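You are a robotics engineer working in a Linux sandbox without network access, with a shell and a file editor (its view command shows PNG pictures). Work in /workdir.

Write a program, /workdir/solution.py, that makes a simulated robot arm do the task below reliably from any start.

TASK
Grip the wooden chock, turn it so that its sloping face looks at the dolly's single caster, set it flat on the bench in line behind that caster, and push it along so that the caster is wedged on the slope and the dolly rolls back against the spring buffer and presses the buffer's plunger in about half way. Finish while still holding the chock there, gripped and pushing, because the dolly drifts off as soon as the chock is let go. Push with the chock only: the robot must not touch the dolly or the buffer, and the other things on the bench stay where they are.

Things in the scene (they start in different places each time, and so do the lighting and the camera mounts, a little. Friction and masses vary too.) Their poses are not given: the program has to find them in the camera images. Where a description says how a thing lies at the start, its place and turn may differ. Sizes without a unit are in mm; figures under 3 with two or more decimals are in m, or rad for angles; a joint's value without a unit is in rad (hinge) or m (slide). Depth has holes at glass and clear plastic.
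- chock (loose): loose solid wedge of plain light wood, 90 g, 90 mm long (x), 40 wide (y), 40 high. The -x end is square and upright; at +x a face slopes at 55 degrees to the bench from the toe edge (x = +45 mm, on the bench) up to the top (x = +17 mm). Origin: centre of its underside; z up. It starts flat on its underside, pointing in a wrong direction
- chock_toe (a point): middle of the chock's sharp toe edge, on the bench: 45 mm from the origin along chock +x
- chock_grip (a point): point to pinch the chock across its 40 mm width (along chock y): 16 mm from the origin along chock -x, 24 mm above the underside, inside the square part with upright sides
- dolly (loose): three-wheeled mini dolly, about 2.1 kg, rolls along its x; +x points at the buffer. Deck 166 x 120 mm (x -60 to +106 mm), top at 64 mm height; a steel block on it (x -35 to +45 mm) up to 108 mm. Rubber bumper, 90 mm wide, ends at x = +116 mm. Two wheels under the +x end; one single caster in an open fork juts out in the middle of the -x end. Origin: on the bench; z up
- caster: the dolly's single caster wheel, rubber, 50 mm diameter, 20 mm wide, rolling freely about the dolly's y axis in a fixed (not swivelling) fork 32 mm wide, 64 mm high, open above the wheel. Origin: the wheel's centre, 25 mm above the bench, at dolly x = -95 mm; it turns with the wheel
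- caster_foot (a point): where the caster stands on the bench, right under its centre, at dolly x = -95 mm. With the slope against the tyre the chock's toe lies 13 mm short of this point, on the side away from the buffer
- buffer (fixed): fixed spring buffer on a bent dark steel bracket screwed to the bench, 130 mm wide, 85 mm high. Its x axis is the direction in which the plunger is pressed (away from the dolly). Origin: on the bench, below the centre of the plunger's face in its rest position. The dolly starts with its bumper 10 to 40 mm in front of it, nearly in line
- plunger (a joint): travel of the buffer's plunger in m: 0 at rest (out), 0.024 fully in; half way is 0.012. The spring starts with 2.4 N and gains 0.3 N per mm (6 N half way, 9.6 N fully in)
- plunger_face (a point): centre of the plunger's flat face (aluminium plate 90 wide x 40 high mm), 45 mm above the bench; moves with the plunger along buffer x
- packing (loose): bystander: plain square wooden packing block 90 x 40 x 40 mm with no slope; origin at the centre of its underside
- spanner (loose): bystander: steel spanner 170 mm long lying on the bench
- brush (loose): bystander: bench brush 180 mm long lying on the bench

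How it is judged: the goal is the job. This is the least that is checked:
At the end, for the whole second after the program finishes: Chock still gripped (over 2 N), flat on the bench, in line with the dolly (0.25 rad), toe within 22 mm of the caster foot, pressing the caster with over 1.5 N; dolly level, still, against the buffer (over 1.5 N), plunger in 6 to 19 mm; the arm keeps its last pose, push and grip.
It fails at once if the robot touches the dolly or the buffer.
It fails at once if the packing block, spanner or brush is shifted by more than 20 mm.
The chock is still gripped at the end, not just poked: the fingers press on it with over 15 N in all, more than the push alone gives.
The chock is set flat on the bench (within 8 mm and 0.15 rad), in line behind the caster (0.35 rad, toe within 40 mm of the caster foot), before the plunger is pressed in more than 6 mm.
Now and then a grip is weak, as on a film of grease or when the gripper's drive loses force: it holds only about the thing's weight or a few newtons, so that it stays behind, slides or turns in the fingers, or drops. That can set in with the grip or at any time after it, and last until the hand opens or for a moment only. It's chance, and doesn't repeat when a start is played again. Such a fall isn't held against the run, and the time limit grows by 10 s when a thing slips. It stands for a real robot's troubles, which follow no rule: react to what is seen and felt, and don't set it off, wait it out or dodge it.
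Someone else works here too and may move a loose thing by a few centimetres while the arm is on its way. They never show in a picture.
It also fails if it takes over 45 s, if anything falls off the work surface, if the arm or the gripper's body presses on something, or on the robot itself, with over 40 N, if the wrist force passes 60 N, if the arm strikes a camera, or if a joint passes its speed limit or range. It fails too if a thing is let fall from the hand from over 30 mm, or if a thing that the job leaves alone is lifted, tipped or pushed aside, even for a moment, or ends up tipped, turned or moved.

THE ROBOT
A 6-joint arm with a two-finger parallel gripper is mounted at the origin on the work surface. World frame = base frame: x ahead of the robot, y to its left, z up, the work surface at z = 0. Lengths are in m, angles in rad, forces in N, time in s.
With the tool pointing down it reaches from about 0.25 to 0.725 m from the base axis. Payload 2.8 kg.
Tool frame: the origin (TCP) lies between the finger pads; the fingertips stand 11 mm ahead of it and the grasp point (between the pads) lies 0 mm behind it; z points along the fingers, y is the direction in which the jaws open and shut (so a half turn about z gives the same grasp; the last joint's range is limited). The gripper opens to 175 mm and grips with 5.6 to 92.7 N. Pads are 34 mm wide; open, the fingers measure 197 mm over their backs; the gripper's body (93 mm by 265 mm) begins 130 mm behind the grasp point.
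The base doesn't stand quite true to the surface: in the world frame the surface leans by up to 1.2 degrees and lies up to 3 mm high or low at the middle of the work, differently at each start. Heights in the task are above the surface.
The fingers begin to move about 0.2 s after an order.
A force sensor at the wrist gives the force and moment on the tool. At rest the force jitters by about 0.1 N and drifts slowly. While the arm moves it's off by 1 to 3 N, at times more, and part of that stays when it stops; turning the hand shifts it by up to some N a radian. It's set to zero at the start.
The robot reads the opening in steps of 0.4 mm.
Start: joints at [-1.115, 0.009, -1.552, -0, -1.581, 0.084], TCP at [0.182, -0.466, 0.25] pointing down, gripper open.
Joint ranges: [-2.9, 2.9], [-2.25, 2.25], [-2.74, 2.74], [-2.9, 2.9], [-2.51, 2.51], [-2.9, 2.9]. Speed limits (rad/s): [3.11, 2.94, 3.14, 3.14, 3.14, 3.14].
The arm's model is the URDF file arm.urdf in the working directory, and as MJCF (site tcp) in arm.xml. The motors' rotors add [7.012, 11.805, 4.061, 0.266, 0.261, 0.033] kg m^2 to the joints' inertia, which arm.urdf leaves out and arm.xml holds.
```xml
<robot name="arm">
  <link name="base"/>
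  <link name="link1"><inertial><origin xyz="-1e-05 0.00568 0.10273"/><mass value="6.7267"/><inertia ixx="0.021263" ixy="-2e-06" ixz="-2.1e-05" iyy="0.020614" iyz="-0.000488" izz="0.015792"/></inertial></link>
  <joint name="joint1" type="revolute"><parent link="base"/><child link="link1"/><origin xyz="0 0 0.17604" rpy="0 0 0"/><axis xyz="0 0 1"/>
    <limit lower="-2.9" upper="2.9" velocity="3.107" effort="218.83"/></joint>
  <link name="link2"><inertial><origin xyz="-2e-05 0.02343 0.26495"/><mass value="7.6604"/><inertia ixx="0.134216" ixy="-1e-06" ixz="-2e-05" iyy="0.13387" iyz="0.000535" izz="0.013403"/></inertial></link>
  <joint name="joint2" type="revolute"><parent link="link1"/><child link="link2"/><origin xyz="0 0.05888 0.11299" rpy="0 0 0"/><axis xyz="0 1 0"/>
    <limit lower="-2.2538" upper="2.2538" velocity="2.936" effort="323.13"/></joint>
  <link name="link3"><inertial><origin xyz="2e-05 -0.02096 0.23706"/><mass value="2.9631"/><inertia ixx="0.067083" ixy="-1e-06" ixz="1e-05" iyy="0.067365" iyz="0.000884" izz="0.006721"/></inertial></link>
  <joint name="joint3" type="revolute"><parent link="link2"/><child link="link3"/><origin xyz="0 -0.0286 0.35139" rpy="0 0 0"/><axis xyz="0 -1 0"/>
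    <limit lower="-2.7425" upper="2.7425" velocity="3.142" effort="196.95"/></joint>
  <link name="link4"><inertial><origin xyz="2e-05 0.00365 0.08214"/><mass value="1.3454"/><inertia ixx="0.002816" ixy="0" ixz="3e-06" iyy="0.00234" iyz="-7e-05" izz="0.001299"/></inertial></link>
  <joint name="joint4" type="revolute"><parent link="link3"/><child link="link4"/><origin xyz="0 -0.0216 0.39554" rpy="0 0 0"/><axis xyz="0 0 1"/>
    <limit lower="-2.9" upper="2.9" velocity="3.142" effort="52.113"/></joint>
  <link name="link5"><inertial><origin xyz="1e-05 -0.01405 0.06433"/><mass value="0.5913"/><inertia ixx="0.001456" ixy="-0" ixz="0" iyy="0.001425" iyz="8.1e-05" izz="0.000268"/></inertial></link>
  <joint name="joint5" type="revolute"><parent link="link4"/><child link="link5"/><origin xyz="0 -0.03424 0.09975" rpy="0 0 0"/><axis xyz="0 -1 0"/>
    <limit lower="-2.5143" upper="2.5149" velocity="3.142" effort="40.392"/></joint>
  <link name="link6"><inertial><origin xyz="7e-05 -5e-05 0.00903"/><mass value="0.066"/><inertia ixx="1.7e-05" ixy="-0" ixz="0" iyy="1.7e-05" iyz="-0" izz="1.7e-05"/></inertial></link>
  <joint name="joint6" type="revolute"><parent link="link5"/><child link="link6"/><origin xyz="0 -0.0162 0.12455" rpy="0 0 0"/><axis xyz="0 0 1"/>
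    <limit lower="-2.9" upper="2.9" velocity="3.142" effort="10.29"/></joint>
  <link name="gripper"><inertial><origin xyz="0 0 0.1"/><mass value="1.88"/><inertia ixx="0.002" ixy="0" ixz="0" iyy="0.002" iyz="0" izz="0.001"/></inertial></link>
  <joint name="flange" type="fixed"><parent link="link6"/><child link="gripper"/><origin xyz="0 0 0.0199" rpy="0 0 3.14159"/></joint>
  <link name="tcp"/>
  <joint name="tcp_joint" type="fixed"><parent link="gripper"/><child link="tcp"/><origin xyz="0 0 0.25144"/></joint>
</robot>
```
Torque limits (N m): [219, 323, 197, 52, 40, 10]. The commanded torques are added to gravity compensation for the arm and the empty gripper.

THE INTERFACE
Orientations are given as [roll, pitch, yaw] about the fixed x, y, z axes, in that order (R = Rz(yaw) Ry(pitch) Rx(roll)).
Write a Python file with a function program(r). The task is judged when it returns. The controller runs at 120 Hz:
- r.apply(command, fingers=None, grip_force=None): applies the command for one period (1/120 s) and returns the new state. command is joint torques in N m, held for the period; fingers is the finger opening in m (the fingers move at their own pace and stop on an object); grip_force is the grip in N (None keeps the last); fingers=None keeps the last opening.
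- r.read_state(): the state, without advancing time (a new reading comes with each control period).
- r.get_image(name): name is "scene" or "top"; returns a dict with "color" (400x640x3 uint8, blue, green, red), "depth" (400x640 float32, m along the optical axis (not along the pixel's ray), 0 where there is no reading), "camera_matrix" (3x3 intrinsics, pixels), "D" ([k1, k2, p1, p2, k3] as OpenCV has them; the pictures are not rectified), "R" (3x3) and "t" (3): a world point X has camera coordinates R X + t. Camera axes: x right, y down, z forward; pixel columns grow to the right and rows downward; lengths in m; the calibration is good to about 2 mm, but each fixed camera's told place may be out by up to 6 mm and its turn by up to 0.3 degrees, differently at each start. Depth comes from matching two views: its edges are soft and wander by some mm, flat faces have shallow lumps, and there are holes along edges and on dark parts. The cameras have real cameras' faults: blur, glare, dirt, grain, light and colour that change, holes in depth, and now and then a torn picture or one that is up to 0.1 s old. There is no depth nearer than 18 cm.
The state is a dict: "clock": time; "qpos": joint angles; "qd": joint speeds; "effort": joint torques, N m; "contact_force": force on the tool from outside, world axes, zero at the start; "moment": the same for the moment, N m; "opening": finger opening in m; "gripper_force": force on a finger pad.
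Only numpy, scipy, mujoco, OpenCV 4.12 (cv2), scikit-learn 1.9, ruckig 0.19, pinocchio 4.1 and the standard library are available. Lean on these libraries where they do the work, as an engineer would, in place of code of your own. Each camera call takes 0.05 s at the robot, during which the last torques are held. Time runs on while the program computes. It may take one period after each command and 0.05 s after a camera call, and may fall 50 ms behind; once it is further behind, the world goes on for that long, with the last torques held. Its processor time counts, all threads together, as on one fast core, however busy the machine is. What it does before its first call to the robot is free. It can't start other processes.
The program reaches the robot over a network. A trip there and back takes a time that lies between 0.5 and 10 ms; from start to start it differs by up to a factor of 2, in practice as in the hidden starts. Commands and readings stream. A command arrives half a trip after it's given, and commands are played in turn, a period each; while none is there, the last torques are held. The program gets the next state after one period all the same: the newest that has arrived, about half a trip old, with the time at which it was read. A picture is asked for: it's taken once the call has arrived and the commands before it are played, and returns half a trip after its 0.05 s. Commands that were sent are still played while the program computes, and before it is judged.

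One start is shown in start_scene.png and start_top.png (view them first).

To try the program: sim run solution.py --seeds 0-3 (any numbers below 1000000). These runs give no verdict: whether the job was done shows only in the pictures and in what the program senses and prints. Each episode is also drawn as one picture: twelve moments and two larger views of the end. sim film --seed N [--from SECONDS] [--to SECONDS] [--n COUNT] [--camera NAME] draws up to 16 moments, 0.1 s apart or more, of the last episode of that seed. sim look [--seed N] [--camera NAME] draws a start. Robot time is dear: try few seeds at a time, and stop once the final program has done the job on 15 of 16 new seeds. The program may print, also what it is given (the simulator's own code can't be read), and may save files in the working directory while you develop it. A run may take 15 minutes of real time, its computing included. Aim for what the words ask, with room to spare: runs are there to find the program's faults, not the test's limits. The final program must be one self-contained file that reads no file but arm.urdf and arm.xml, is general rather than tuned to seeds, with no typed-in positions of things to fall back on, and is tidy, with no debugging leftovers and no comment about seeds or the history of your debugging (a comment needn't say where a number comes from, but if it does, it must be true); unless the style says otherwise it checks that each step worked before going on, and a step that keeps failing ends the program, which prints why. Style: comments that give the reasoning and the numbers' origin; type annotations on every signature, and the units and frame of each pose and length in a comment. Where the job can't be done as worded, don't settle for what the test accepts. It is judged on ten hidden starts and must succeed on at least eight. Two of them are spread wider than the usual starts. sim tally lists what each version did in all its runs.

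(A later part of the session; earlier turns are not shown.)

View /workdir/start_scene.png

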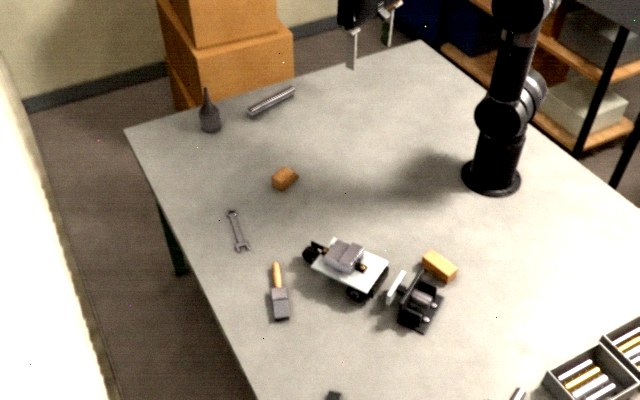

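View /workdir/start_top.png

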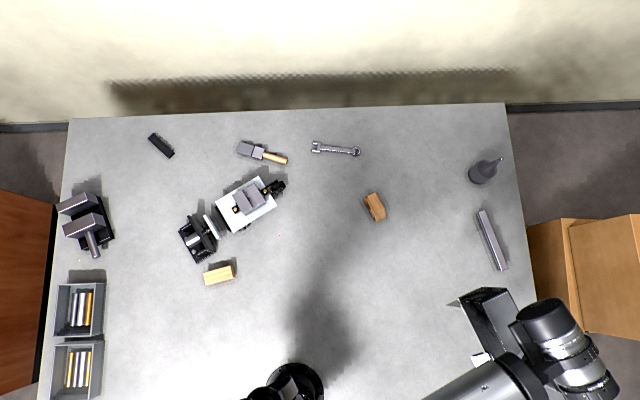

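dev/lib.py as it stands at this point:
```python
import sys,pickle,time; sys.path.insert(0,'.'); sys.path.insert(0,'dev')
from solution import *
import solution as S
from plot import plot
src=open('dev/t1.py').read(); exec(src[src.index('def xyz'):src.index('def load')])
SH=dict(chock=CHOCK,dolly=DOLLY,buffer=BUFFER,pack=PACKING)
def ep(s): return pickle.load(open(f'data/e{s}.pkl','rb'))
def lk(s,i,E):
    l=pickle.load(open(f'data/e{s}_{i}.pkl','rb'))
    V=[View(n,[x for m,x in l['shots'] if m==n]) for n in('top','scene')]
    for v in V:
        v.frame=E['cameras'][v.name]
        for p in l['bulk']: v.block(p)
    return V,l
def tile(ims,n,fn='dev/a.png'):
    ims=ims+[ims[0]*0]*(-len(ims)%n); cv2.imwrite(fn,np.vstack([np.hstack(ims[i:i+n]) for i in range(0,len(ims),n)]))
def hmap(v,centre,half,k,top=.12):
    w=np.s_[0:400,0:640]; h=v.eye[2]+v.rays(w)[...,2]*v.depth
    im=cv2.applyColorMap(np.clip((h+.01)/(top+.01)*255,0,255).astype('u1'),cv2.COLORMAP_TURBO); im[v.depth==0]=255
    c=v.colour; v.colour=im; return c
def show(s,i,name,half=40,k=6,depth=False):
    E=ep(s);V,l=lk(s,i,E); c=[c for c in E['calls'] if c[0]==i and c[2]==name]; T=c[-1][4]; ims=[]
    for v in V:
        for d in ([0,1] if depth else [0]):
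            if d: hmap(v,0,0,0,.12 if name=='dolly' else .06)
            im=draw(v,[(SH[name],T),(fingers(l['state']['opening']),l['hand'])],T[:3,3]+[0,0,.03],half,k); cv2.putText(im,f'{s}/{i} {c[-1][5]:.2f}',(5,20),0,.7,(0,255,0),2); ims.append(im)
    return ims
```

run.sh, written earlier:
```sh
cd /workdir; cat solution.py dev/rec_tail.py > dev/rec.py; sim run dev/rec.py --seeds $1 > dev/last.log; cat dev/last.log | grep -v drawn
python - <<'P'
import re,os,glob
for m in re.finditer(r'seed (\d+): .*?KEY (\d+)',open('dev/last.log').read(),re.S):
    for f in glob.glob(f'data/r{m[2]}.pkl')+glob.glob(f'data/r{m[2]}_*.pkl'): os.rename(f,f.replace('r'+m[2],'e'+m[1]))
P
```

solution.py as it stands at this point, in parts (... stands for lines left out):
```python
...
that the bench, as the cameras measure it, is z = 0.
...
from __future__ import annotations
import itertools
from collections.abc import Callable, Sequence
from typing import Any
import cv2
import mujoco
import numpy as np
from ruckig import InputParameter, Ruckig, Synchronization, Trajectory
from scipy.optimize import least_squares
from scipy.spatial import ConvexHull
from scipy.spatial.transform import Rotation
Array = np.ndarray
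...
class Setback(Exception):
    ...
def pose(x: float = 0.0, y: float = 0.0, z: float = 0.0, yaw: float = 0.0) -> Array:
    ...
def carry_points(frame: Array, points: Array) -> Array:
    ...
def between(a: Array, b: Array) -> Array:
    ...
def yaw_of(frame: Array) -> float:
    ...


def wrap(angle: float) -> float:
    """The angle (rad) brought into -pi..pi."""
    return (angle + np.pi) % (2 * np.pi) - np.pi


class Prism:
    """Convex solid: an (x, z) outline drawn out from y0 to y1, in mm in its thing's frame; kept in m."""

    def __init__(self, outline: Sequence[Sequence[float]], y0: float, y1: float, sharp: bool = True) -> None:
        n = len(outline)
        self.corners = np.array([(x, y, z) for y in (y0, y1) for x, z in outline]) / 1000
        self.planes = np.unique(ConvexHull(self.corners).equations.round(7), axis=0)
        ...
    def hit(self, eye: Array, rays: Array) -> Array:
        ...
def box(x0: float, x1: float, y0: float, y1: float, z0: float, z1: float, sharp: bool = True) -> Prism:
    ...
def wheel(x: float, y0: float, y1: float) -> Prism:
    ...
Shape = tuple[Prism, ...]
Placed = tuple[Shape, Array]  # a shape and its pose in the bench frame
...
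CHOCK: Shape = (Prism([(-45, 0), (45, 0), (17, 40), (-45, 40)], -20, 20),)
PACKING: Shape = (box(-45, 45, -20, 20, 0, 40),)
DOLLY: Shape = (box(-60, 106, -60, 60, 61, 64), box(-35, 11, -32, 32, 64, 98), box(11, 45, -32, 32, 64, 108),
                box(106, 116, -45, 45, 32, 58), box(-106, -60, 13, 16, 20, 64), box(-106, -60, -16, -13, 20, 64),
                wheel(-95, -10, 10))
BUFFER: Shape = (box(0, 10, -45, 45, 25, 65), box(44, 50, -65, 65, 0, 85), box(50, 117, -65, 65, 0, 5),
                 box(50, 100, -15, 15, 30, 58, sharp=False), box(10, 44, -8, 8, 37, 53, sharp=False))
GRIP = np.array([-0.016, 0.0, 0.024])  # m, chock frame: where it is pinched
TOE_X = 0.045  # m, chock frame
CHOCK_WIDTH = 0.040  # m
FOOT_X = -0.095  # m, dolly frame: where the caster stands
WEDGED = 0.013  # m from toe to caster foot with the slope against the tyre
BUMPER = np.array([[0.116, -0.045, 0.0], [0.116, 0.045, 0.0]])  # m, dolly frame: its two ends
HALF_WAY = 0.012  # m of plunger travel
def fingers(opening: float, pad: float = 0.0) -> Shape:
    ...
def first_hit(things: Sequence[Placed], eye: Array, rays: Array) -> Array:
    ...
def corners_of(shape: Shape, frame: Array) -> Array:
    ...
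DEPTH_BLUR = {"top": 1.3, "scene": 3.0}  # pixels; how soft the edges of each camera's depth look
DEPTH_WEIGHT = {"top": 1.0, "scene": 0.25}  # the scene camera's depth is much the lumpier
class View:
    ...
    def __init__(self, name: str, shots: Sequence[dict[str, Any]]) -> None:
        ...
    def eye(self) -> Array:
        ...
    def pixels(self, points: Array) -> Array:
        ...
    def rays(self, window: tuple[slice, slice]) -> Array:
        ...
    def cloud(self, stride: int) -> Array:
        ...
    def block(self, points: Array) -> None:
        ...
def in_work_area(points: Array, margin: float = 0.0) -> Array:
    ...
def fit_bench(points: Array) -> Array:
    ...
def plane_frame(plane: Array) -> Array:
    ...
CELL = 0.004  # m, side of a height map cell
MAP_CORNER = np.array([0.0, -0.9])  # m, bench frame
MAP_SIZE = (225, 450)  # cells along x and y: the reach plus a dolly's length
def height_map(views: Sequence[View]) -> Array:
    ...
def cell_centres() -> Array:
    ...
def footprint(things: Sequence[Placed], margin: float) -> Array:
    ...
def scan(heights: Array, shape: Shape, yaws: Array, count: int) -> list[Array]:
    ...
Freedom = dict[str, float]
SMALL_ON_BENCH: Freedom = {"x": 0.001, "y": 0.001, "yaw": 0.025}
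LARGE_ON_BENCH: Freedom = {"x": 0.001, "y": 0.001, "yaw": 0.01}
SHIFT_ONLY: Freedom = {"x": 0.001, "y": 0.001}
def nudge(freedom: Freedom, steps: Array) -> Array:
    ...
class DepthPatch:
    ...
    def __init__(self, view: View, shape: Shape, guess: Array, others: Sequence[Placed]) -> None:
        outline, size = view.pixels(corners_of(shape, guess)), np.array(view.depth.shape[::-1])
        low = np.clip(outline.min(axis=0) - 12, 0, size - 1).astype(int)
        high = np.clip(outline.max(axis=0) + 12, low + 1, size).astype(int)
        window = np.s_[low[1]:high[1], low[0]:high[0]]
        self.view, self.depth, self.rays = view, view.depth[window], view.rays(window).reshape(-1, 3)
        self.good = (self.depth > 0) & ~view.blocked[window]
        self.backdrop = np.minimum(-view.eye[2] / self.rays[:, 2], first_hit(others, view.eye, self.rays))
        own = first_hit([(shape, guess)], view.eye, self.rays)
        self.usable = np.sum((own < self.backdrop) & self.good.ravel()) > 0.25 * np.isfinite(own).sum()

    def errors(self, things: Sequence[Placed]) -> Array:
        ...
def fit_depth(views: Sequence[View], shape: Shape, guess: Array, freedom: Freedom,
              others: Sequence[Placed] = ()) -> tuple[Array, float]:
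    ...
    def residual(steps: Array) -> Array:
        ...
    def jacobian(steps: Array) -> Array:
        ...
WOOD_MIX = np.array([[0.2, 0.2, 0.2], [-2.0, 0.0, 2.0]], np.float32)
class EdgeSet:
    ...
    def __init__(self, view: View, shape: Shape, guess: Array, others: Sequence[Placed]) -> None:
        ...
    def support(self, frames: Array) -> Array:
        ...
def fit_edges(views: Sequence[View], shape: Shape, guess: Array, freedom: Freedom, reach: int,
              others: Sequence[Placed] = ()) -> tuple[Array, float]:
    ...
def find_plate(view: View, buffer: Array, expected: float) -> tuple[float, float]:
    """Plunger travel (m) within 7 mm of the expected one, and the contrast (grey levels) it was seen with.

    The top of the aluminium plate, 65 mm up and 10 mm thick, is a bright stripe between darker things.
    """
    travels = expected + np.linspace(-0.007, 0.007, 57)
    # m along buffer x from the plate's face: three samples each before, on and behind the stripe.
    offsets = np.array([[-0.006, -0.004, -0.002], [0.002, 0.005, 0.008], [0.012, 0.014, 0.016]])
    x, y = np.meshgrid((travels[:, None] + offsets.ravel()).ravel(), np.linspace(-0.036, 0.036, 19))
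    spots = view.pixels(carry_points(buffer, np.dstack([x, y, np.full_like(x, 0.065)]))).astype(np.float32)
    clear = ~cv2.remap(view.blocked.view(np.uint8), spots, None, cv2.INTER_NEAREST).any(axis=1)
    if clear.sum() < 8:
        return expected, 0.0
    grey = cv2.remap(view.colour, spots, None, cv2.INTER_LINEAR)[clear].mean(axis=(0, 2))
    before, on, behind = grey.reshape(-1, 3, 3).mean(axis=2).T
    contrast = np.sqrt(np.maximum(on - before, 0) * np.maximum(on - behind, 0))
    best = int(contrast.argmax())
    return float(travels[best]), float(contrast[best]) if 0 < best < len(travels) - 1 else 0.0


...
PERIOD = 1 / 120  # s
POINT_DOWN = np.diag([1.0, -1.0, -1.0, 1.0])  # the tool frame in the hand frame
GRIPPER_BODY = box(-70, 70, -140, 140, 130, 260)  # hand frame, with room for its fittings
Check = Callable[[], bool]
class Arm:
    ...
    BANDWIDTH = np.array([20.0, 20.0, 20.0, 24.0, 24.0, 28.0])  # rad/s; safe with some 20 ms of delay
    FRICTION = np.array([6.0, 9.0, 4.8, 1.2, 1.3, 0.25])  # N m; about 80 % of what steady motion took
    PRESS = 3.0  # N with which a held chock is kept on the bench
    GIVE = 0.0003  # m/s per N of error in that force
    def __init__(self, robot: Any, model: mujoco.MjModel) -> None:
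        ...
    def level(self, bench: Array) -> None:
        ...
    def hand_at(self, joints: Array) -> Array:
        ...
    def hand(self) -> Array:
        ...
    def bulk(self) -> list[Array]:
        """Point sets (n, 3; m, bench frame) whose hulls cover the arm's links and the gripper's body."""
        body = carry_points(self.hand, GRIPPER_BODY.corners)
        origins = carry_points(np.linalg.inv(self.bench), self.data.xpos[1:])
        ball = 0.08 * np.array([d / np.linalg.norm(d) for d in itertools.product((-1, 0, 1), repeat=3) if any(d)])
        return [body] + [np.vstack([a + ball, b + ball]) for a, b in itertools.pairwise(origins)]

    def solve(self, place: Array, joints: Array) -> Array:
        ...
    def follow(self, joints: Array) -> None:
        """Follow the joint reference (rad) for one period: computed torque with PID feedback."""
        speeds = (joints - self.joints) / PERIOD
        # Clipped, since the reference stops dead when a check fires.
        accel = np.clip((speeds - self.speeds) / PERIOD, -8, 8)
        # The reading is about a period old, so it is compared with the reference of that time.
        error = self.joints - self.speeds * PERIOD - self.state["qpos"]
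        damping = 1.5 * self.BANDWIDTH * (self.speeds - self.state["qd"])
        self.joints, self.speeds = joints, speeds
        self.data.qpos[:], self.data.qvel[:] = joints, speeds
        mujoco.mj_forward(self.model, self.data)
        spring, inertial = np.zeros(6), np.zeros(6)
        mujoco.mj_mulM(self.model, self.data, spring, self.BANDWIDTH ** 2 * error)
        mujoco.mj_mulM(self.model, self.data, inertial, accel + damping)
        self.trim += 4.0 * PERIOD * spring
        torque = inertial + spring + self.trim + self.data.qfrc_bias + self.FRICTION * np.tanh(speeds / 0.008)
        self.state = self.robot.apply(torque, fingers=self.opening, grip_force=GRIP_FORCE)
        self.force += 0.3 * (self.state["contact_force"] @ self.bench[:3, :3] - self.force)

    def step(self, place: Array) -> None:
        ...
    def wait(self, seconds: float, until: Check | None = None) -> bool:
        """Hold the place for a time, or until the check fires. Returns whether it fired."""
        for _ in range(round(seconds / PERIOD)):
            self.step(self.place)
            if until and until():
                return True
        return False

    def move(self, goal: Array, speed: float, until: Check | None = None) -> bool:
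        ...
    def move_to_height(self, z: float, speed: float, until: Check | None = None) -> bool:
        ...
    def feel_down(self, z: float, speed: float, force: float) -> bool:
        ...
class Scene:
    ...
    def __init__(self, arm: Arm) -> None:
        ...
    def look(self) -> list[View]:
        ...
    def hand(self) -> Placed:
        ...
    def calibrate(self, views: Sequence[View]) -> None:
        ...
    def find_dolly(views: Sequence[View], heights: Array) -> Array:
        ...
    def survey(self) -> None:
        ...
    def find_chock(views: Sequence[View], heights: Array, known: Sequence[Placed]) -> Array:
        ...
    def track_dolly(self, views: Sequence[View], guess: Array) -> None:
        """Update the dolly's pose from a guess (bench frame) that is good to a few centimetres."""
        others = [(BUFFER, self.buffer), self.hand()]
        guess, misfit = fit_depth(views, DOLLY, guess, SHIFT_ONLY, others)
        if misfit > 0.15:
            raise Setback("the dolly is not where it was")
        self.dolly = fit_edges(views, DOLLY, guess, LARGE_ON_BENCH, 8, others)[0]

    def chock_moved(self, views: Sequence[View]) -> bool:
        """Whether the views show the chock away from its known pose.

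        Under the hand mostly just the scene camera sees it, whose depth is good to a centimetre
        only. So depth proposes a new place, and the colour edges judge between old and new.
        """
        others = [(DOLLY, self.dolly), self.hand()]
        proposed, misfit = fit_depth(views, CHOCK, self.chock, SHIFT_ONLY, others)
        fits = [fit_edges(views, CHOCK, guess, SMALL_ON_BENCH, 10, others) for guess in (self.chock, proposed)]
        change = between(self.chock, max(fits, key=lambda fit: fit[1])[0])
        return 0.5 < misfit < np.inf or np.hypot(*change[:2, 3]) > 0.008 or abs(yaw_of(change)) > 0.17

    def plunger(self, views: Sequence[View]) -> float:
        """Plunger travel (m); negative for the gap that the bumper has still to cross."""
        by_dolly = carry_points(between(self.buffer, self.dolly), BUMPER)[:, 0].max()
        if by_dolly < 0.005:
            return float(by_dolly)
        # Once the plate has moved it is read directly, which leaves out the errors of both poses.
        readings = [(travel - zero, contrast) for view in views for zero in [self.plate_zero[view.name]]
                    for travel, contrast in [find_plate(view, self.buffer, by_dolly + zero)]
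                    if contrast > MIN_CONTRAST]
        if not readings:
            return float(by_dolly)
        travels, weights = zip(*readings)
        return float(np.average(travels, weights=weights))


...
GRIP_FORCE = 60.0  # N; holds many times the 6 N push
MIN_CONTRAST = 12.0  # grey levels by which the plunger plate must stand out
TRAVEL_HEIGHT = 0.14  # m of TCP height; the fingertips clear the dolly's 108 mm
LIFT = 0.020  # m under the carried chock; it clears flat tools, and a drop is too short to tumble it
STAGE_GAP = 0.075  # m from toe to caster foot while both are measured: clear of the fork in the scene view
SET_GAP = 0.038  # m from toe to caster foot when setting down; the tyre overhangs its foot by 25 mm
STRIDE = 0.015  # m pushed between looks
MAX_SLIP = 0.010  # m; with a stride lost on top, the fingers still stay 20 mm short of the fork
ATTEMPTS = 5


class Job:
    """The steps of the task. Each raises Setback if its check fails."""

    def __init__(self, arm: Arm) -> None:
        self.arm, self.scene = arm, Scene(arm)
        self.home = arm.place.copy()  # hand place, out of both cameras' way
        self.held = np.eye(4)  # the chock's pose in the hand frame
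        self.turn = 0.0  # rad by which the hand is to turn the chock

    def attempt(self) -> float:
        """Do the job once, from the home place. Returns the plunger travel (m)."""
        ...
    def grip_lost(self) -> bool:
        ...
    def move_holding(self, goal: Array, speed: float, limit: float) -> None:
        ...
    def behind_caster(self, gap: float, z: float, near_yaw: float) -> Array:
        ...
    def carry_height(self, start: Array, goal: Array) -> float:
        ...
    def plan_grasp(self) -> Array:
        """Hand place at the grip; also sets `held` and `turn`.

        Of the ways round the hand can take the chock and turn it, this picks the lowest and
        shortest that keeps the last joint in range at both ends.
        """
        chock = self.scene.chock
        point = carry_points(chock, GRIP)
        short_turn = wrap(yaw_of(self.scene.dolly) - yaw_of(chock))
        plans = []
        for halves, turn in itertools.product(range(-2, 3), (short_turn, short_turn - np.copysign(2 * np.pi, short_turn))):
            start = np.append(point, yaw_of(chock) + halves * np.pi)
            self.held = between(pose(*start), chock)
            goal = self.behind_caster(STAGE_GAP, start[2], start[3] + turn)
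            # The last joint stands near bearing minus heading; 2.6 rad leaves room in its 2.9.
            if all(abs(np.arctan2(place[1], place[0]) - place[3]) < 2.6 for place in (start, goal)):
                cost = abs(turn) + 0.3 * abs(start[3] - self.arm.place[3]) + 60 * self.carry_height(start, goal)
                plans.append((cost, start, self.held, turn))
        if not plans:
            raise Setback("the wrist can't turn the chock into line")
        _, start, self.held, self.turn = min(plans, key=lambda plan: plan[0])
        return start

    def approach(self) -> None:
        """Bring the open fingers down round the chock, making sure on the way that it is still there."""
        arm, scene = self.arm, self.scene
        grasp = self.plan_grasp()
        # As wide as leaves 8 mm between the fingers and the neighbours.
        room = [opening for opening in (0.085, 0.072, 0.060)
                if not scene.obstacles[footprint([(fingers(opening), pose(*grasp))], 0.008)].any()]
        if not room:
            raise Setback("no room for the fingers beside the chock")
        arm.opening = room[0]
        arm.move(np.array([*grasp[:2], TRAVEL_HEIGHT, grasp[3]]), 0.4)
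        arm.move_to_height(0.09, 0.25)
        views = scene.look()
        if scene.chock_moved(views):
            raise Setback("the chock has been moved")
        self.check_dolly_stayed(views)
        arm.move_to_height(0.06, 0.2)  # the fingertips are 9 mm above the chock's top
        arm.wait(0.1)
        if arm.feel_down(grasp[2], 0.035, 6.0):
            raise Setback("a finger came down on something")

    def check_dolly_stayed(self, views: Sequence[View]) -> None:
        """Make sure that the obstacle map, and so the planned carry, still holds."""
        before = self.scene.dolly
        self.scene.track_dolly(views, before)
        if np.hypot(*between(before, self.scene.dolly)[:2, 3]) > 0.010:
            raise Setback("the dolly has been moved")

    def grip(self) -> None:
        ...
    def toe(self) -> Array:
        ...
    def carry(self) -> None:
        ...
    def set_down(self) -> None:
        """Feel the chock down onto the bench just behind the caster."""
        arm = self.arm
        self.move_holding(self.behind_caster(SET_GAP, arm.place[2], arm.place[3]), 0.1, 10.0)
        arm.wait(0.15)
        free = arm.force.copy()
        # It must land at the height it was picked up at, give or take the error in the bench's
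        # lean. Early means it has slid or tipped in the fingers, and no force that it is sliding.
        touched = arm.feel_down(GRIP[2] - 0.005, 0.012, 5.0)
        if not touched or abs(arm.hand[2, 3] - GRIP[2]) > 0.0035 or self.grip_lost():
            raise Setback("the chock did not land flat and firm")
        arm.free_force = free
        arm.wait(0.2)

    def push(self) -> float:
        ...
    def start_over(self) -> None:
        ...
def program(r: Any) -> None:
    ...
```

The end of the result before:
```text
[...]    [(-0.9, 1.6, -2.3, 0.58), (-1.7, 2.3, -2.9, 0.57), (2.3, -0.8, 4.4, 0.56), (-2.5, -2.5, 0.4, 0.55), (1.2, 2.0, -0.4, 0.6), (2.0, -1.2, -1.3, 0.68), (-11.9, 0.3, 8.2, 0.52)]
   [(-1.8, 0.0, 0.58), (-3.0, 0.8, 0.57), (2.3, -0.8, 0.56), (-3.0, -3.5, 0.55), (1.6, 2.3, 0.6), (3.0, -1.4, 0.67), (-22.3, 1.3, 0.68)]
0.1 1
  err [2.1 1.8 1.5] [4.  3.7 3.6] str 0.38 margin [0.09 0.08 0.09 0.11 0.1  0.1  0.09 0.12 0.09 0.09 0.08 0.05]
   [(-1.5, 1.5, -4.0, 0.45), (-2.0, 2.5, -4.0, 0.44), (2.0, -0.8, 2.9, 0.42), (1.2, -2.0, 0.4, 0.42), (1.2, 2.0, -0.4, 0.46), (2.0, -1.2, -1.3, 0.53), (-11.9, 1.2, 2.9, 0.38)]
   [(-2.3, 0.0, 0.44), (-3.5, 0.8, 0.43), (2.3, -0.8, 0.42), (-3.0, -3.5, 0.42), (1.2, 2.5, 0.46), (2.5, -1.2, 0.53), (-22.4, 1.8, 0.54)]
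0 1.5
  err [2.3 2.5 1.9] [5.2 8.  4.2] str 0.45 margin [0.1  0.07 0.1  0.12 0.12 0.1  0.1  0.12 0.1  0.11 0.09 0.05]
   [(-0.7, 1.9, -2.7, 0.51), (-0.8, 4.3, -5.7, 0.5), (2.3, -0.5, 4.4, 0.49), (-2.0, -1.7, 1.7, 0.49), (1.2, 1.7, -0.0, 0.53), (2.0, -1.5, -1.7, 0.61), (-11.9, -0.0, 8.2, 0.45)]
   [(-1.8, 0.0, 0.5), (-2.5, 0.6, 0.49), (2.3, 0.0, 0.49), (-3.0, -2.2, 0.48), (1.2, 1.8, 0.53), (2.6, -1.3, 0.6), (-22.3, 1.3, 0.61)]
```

```bash
cd /workdir; cat > dev/ed.py <<'E'
def edit(*pairs):
    s=open('/workdir/solution.py').read()
    for a,b in pairs:
        if isinstance(a,tuple):
            i=s.index(a[0]); j=s.index(a[1],i); s=s[:i]+b+s[j:]
        else:
            assert s.count(a)==1,(s.count(a),a); s=s.replace(a,b)
    open('/workdir/solution.py','w').write(s)
E
cd dev; python - <<'E'
from ed import edit
edit(
('''        self.good = (self.depth > 0) & ~view.blocked[window]
''','''        # Nothing on the bench is 170 mm high: such points are parts of the robot that its mask missed.
        heights = view.eye[2] + self.rays[:, 2].reshape(self.depth.shape) * self.depth
        self.good = (self.depth > 0) & ~view.blocked[window] & (heights < 0.17)
'''),
(('        ball = 0.08','    def solve'),'''        ball = np.array([d / np.linalg.norm(d) for d in itertools.product((-1, 0, 1), repeat=3) if any(d)])
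        links = [np.vstack([a + 0.075 * ball, b + 0.075 * ball]) for a, b in itertools.pairwise(origins)]
        return [body, *links, origins[4] + 0.12 * ball]  # the last is the fifth joint's motor, which juts out

'''),
('''        self.trim += 4.0 * PERIOD * spring
''','''        # At rest the integral would only wind up against the joints' friction until they jump.
        if speeds.any():
            self.trim += 4.0 * PERIOD * spring
'''),
('''        """Hold the place for a time, or until the check fires. Returns whether it fired."""
        for _ in range(round(seconds / PERIOD)):
            self.step(self.place)''','''        """Hold still for a time, or until the check fires. Returns whether it fired."""
        for _ in range(round(seconds / PERIOD)):
            self.follow(self.joints)'''),
(('    def chock_moved','    def plunger'),'''    def chock_moved(self, views: Sequence[View]) -> bool:
        """Whether the views show the chock away from its known pose.

        Under the hand mostly just the scene camera sees it, whose depth is too coarse for this.
        So its outline is looked for in colour, at the known place and up to 54 mm round it.
        """
        others = [(DOLLY, self.dolly), self.hand()]
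        here, strength_here = fit_edges(views, CHOCK, self.chock, SMALL_ON_BENCH, 8, others)
        away = fit_edges(views, CHOCK, self.chock, {"x": 0.0015, "y": 0.0015}, 36, others)[0]
        away, strength_away = fit_edges(views, CHOCK, away, SMALL_ON_BENCH, 8, others)
        return differs(self.chock, away if strength_away > strength_here + 0.02 else here)

'''),
('''class Prism:''','''def differs(a: Array, b: Array) -> bool:
    """Whether two poses on the bench are further apart than the cameras' noise: 8 mm or 0.17 rad."""
    change = between(a, b)
    return bool(np.hypot(*change[:2, 3]) > 0.008 or abs(yaw_of(change)) > 0.17)


class Prism:'''),
('''        if scene.chock_moved(views):
            raise Setback("the chock has been moved")
        self.check_dolly_stayed(views)
''','''        # If the survey has just confirmed a pose that this poorer view doubted, the survey is right.
        confirmed = self.doubted is not None and not differs(self.doubted, scene.chock)
        if not confirmed and scene.chock_moved(views):
            self.doubted = scene.chock
            raise Setback("the chock has been moved")
        dolly = scene.dolly
        scene.track_dolly(views, dolly)
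        if differs(dolly, scene.dolly):  # the planned grasp and carry would be out of date
            raise Setback("the dolly has been moved")
'''),
(('    def check_dolly_stayed','    def grip('),''),
('''turn the chock

    def attempt''','''turn the chock
        self.doubted: Array | None = None  # chock pose (bench frame) that last looked wrong from close by

    def attempt'''),
('within 7 mm of','within 9 mm of'),('np.linspace(-0.007, 0.007, 57)','np.linspace(-0.009, 0.009, 73)'),
('MAX_SLIP = 0.010','MAX_SLIP = 0.008'),
('''        arm.free_force = free
        arm.wait(0.2)''','''        arm.free_force = free
        arm.wait(0.1)'''),
)
E
cd ..; bash dev/run.sh 5-10
```

```text
seed 5: ran (18.87 s, 1.71 s of it while the program computed)
  peaks (forces smoothed over 0.04 s; joint_speed as a share of its limit): {'wrist_N': 12.31, 'joint_speed': 0.32}
  printed:
       chock edges reach 8 (3.2,-2.8,-0.7) 0.58
       chock edges reach 36 (4.2,-3.5,0.0) 0.58
       chock edges reach 8 (-0.0,0.5,-0.7) 0.59
       chock edges reach 16 (-0.9,1.2,0.0) 0.55
       t=12.8 plunger -26.2 dolly -26.2 [(0.0, 79), (0.0, 160)] toe [-14.8  -2.1   0.6] F [-0.2 -0.1  1.6] z 24.6 dyaw -2.8
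       t=14.0 plunger -10.1 dolly -10.1 [(0.3, 98), (0.3, 159)] toe [-16.7   0.1   0.6] F [ 0.5 -0.1  2.6] z 24.6 dyaw -1.9
       t=15.2 plunger 1.0 dolly 1.0 [(1.8, 121), (1.8, 143)] toe [-13.5   0.8   0.6] F [-4.4 -0.   3.4] z 24.7 dyaw -1.9
       t=16.2 plunger 12.0 dolly 12.0 [(12.0, 130), (12.0, 140)] toe [-13.8   0.4   0.7] F [-9.3 -1.9  2.3] z 24.8 dyaw -1.9
       t=17.1 plunger 11.9 dolly 13.7 [(11.9, 130), (11.9, 149)] toe [-15.6   0.6   0.7] F [-9.2 -1.9  2.3] z 24.8 dyaw -1.9
    Done at 17.1 s: holding the plunger 11.9 mm in.
    KEY 45174 zero {'top': -0.2, 'scene': -0.2}
seed 6: ran (16.81 s, 1.56 s of it while the program computed)
  peaks (forces smoothed over 0.04 s; joint_speed as a share of its limit): {'wrist_N': 10.73, 'joint_speed': 0.44}
  printed:
       chock edges reach 8 (-0.5,1.7,-5.7) 0.6
       chock edges reach 36 (-1.7,0.8,-0.0) 0.59
       chock edges reach 8 (0.3,-0.3,-1.1) 0.59
       chock edges reach 16 (5.5,-4.3,0.0) 0.69
       t=12.9 plunger -4.7 dolly -4.7 [(0.3, 177), (0.0, 192)] toe [-12.6  -0.2   1.1] F [ 0.3 -0.1  2.9] z 25.1 dyaw -0.0
       t=14.2 plunger 10.5 dolly 8.5 [(10.5, 177), (10.5, 187)] toe [-11.4  -1.7   1.2] F [-8.3 -1.5  3.2] z 25.3 dyaw -0.2
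       t=15.1 plunger 10.4 dolly 8.2 [(10.5, 179), (10.2, 186)] toe [-11.3  -1.5   1.2] F [-8.4 -1.5  3.3] z 25.3 dyaw -0.0
    Done at 15.1 s: holding the plunger 10.4 mm in.
    KEY 120331 zero {'top': -1.2, 'scene': -2.2}
seed 7: ran (20.17 s, 1.8 s of it while the program computed)
  peaks (forces smoothed over 0.04 s; joint_speed as a share of its limit): {'wrist_N': 10.97, 'joint_speed': 0.52}
  printed:
       chock edges reach 8 (1.7,-1.2,-2.9) 0.65
       chock edges reach 36 (3.0,-0.4,-0.0) 0.64
       chock edges reach 8 (-0.5,-0.8,-2.4) 0.65
       chock edges reach 16 (3.5,4.8,0.0) 0.63
       t=14.1 plunger -20.4 dolly -20.4 [(0.3, 127), (-0.2, 161)] toe [-14.3  -0.    0.2] F [-0.1 -0.   2.8] z 24.2 dyaw 1.4
       t=15.4 plunger -5.6 dolly -5.6 [(0.7, 160), (0.0, 153)] toe [-13.9   0.3   0.2] F [-0.3 -0.   3.1] z 24.2 dyaw 1.5
       t=16.7 plunger 8.0 dolly 7.9 [(8.4, 187), (7.6, 148)] toe [-13.5   0.3   0.1] F [-8.4  1.5  2.4] z 24.2 dyaw 1.4
       t=17.5 plunger 12.0 dolly 12.5 [(12.3, 187), (11.5, 144)] toe [-14.5  -0.7   0.1] F [-9.6  2.   3. ] z 24.2 dyaw 0.9
       t=18.4 plunger 11.8 dolly 12.6 [(12.1, 187), (11.4, 142)] toe [-14.6  -0.6   0.1] F [-9.6  2.   3. ] z 24.2 dyaw 0.9
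    Done at 18.4 s: holding the plunger 11.8 mm in.
    KEY 149415 zero {'top': -0.2, 'scene': -1.5}
seed 8: ran (22.77 s, 2.62 s of it while the program computed)
  peaks (forces smoothed over 0.04 s; joint_speed as a share of its limit): {'wrist_N': 10.35, 'joint_speed': 0.44}; upsets: ['chock was moved 16 mm at 2.3 s']
  printed:
       chock edges reach 8 (-4.5,9.1,-2.4) 0.54
       chock edges reach 36 (-6.0,14.5,0.0) 0.57
       chock edges reach 8 (0.3,0.0,0.0) 0.57
    Attempt 1, at 3.4 s: the chock has been moved.
       chock edges reach 8 (0.8,0.3,-1.3) 0.58
       chock edges reach 36 (1.2,0.8,-0.0) 0.58
       chock edges reach 8 (-0.3,-0.5,-1.1) 0.58
       chock edges reach 16 (-12.3,-2.0,0.0) 0.64
       t=18.9 plunger 2.4 dolly 2.4 [(1.4, 169), (1.4, 103)] toe [-20.8   0.5   0.9] F [-5.2  0.2  2.4] z 25.0 dyaw -0.6
       t=20.0 plunger 10.5 dolly 14.0 [(10.5, 160), (10.5, 117)] toe [-23.4   1.    1. ] F [-9.  -0.3  3. ] z 25.1 dyaw -0.1
       t=20.9 plunger 10.6 dolly 11.6 [(10.6, 151), (10.6, 114)] toe [-21.    0.6   1. ] F [-9.  -0.3  3. ] z 25.1 dyaw -0.1
    Done at 20.9 s: holding the plunger 10.6 mm in.
    KEY 132689 zero {'top': 1.3, 'scene': -2.2}
seed 9: ran (24.13 s, 2.48 s of it while the program computed)
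  peaks (forces smoothed over 0.04 s; joint_speed as a share of its limit): {'wrist_N': 14.18, 'joint_speed': 0.67}; upsets: ['chock was moved 22 mm at 2.3 s']
  printed:
       chock edges reach 8 (-9.9,0.9,1.7) 0.47
       chock edges reach 36 (-27.0,-3.8,0.0) 0.61
       chock edges reach 8 (-0.3,-0.3,0.7) 0.62
    Attempt 1, at 3.6 s: the chock has been moved.
       chock edges reach 8 (-3.5,-2.3,0.4) 0.59
       chock edges reach 36 (-7.8,-3.0,-0.0) 0.59
       chock edges reach 8 (-0.3,-0.3,-0.4) 0.6
       chock edges reach 16 (-6.0,-3.2,0.0) 0.61
       t=19.3 plunger -6.5 dolly -6.5 [(1.0, 109), (0.5, 89)] toe [-16.6   0.5  -1.4] F [ 0.1 -0.3  2.1] z 22.6 dyaw -0.7
       t=20.7 plunger 8.2 dolly 7.6 [(8.3, 123), (8.1, 84)] toe [-16.9   0.4  -1.5] F [-10.6   1.7   4.1] z 22.7 dyaw -0.9
       t=21.4 plunger 12.2 dolly 11.2 [(12.5, 119), (11.7, 84)] toe [-16.8   0.1  -1.5] F [-11.2   2.1   3.9] z 22.7 dyaw -0.7
       t=22.4 plunger 12.1 dolly 11.1 [(12.4, 121), (11.6, 83)] toe [-16.6   1.   -1.5] F [-11.2   2.    3.9] z 22.7 dyaw -0.9
    Done at 22.4 s: holding the plunger 12.1 mm in.
    KEY 76267 zero {'top': -0.7, 'scene': -1.0}
seed 10: ran (17.59 s, 1.57 s of it while the program computed)
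  peaks (forces smoothed over 0.04 s; joint_speed as a share of its limit): {'wrist_N': 11.88, 'joint_speed': 0.84}
  printed:
       chock edges reach 8 (-3.5,-0.8,0.7) 0.64
       chock edges reach 36 (-6.4,-1.2,0.0) 0.64
       chock edges reach 8 (0.0,0.3,0.4) 0.64
       chock edges reach 16 (-6.0,-1.1,-0.0) 0.64
       t=12.6 plunger -9.8 dolly -9.8 [(0.3, 149), (0.3, 83)] toe [-19.8  -0.4  -0.3] F [ 0.1 -0.4  2.9] z 23.7 dyaw 0.7
       t=13.9 plunger 1.7 dolly 1.7 [(3.7, 181), (3.7, 78)] toe [-17.2   0.9  -0.4] F [-5.4 -0.6  3. ] z 23.6 dyaw 0.5
       t=15.0 plunger 13.7 dolly 14.8 [(13.8, 187), (13.5, 84)] toe [-20.    0.9  -0.5] F [-9.3  1.1  3. ] z 23.6 dyaw 0.3
       t=15.8 plunger 13.8 dolly 19.1 [(13.8, 187), (13.6, 85)] toe [-24.3  -1.   -0.4] F [-9.4  0.9  2.9] z 23.6 dyaw -0.3
    Done at 15.8 s: holding the plunger 13.8 mm in.
    KEY 128818 zero {'top': -1.0, 'scene': -0.7}
6 run
```

```bash
cd /workdir; cat > dev/t9.py <<'E'
from lib import *
for s in (10,9):
    log=ep(s)['log'];A=lambda k:np.array([l[k] for l in log]); qd=A('qd'); i=abs(qd).max(1).argmax(); print(A('clock')[i],qd[i].round(2),A('place')[i],A('qpos')[i])
ims=[]
for s in (5,6,7,8,9,10):
    E=ep(s); i=[c[0] for c in E['calls'] if c[2]=='chock'][-1]; ims.append(show(s,i,'chock',30,8)[1])
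ims+=[show(10,5,'dolly',60,4)[1]]+show(10,6,'dolly',60,4)+[show(8,6,'dolly',60,4)[1],show(6,5,'dolly',60,4)[1],show(7,7,'dolly',60,4)[1]]
tile(ims,4)
E
python dev/t9.py
```

View /workdir/dev/a.png

```text
2.1333 [ 1.23  0.02 -0.3   0.01  0.32  2.57] [ 0.32034037 -0.32153566  0.19247834 -1.68629512] [-0.70668729 -0.09046023 -1.76080381 -0.00383384 -1.48694206  0.95969756]
2.1583 [ 0.47 -0.02 -0.27  0.    0.24  2.06] [ 0.24305314 -0.42235432  0.2055371  -1.73631096] [-0.95405687 -0.02116926 -1.66475879 -0.00868978 -1.50042424  0.76272699]
```

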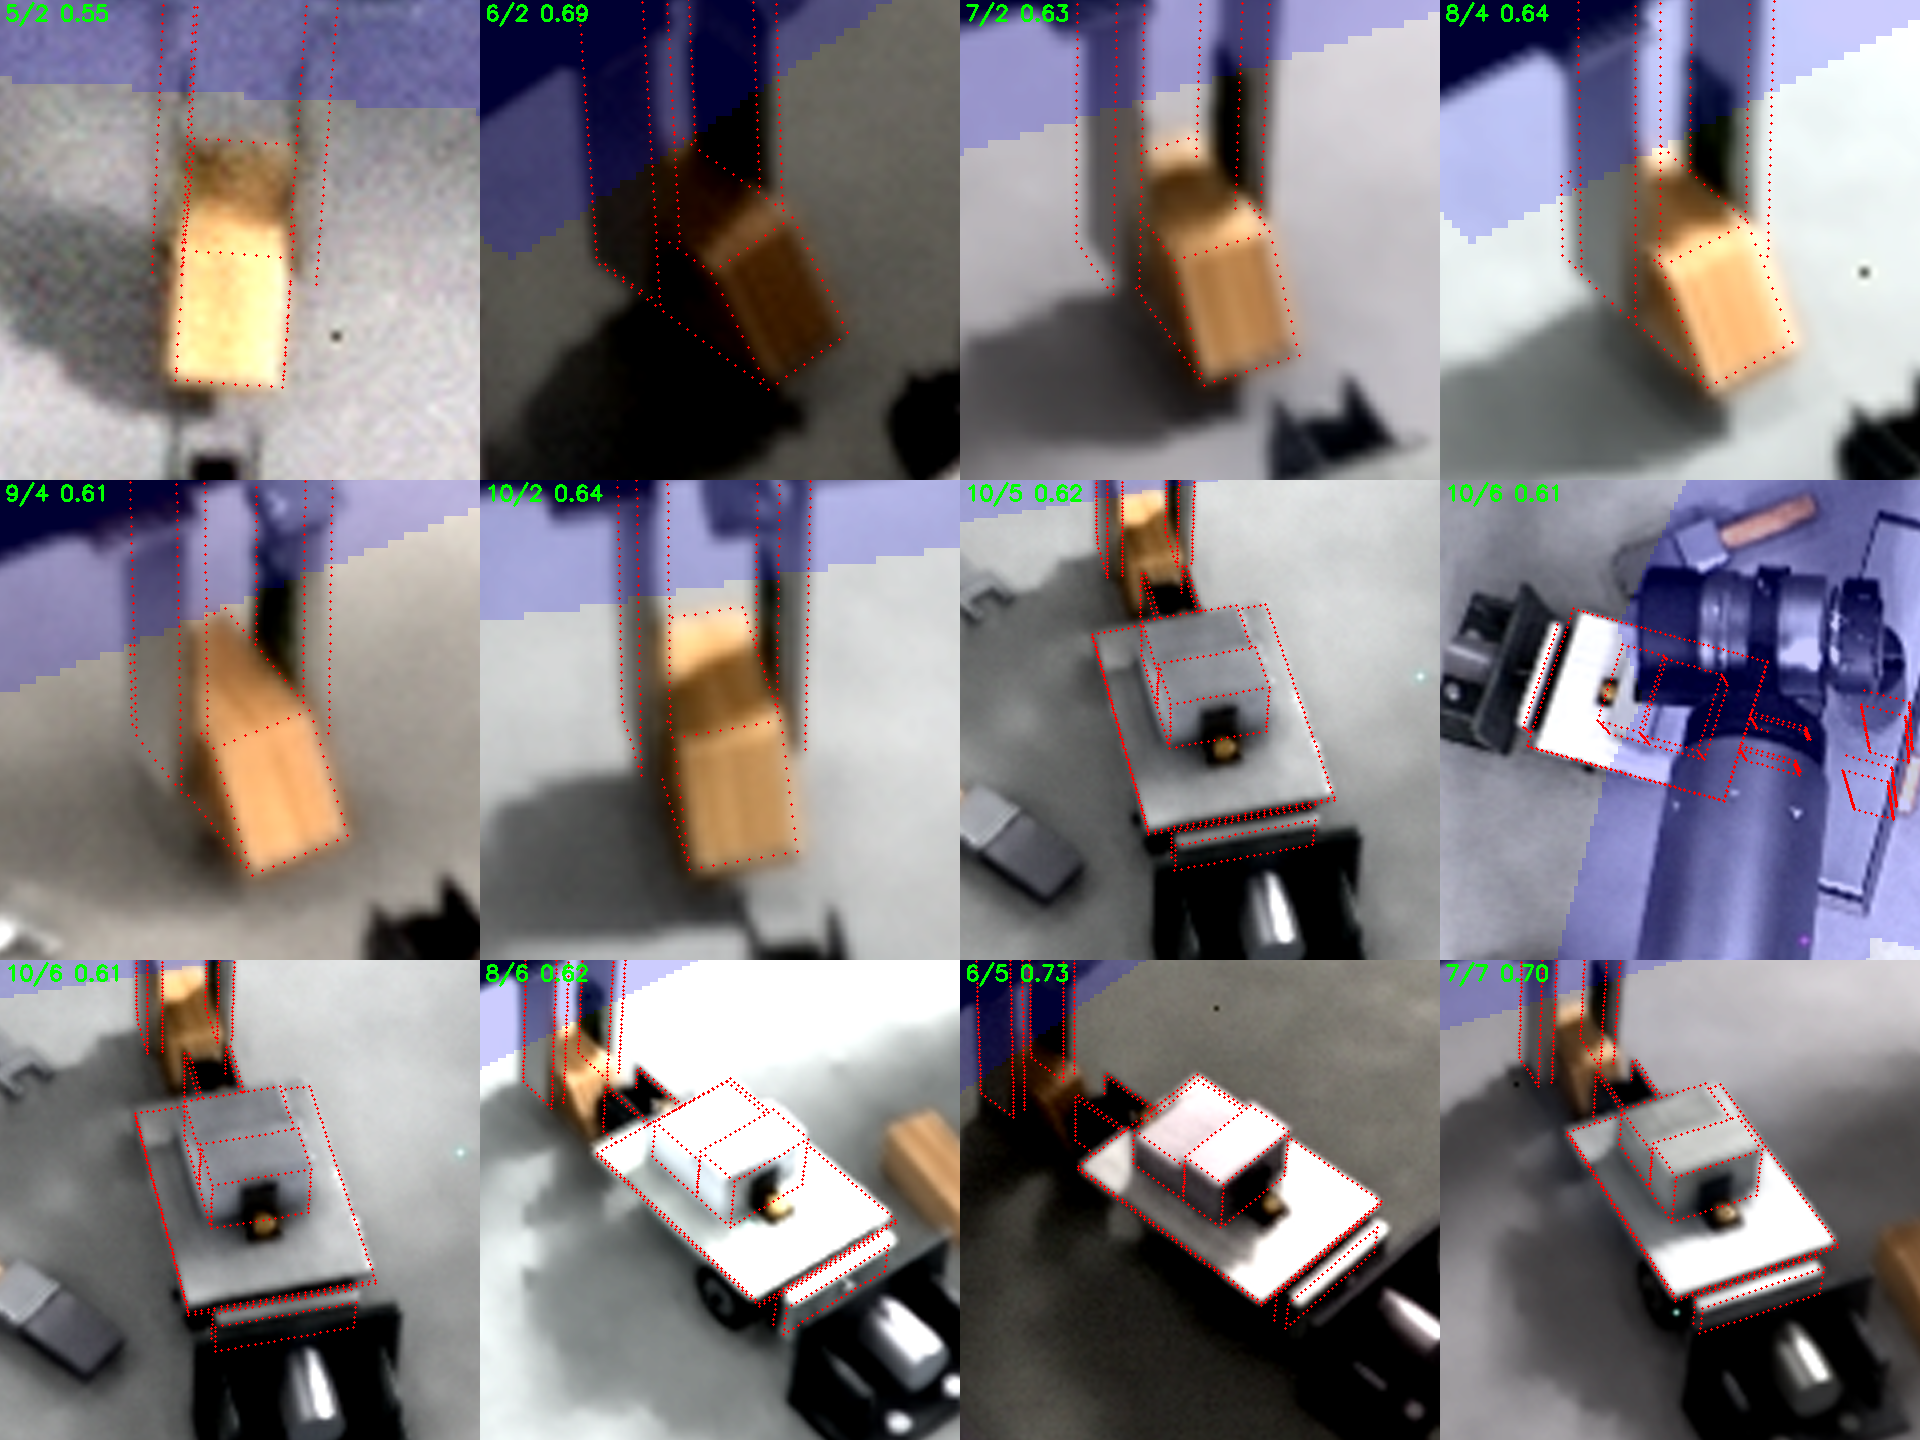

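```bash
cd /workdir; cat > dev/t10.py <<'E'
from lib import *
cases=[]
for s in range(3,11):
    E=ep(s)
    for i in (E['n']-2,E['n']-1):
        V,l=lk(s,i,E); c=[c for c in E['calls'] if c[0]==i and c[2]=='dolly'][-1]
        V0,_=lk(s,0,E); tr=np.mean([find_plate(v,E['buffer'],.012)[0]-find_plate(w,E['buffer'],0)[0] for v,w in zip(V,V0)])
        cases.append((V,c[3],E['buffer'],tr))
D=list(DOLLY)
for nm,sh in (('old',D),('nobump',D[:3]+[box(106,116,-45,45,32,58,False)]+D[4:]),('thin',[box(-60,106,-60,60,63,64)]+D[1:3]+[box(106,116,-45,45,32,58,False)]+D[4:])):
    sh=tuple(sh)
    print(nm,np.round([1000*(carry_points(between(b,fit_edges(V,sh,g,LARGE_ON_BENCH,8,[(BUFFER,b)])[0]),BUMPER)[:,0].max()-tr) for V,g,b,tr in cases],1))
print('depth',np.round([1000*(carry_points(between(b,g),BUMPER)[:,0].max()-tr) for V,g,b,tr in cases],1))
E
python dev/t10.py
```

```text
old [ 3.   2.9  1.4  1.6  0.1  1.8 -1.9 -2.1  0.8  0.9  3.5  1.1 -0.9 -1.
  1.   5.5]
nobump [ 2.5  2.6 -0.4 -0.2  0.3  0.9 -1.3 -1.3  0.7  0.8  1.   0.8 -0.5  0.1
 -0.5 -0.2]
thin [ 2.2  2.3 -0.6 -0.3  0.4  0.4 -1.4 -1.4  0.6  0.5  0.5  0.4 -0.6  0.3
  0.4  0.9]
depth [ 6.5  6.4  1.9  4.2 -4.3 -1.7  0.9  0.3  1.1  1.3  5.9  5.1 -3.1  2.9
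  1.5  5.5]
```

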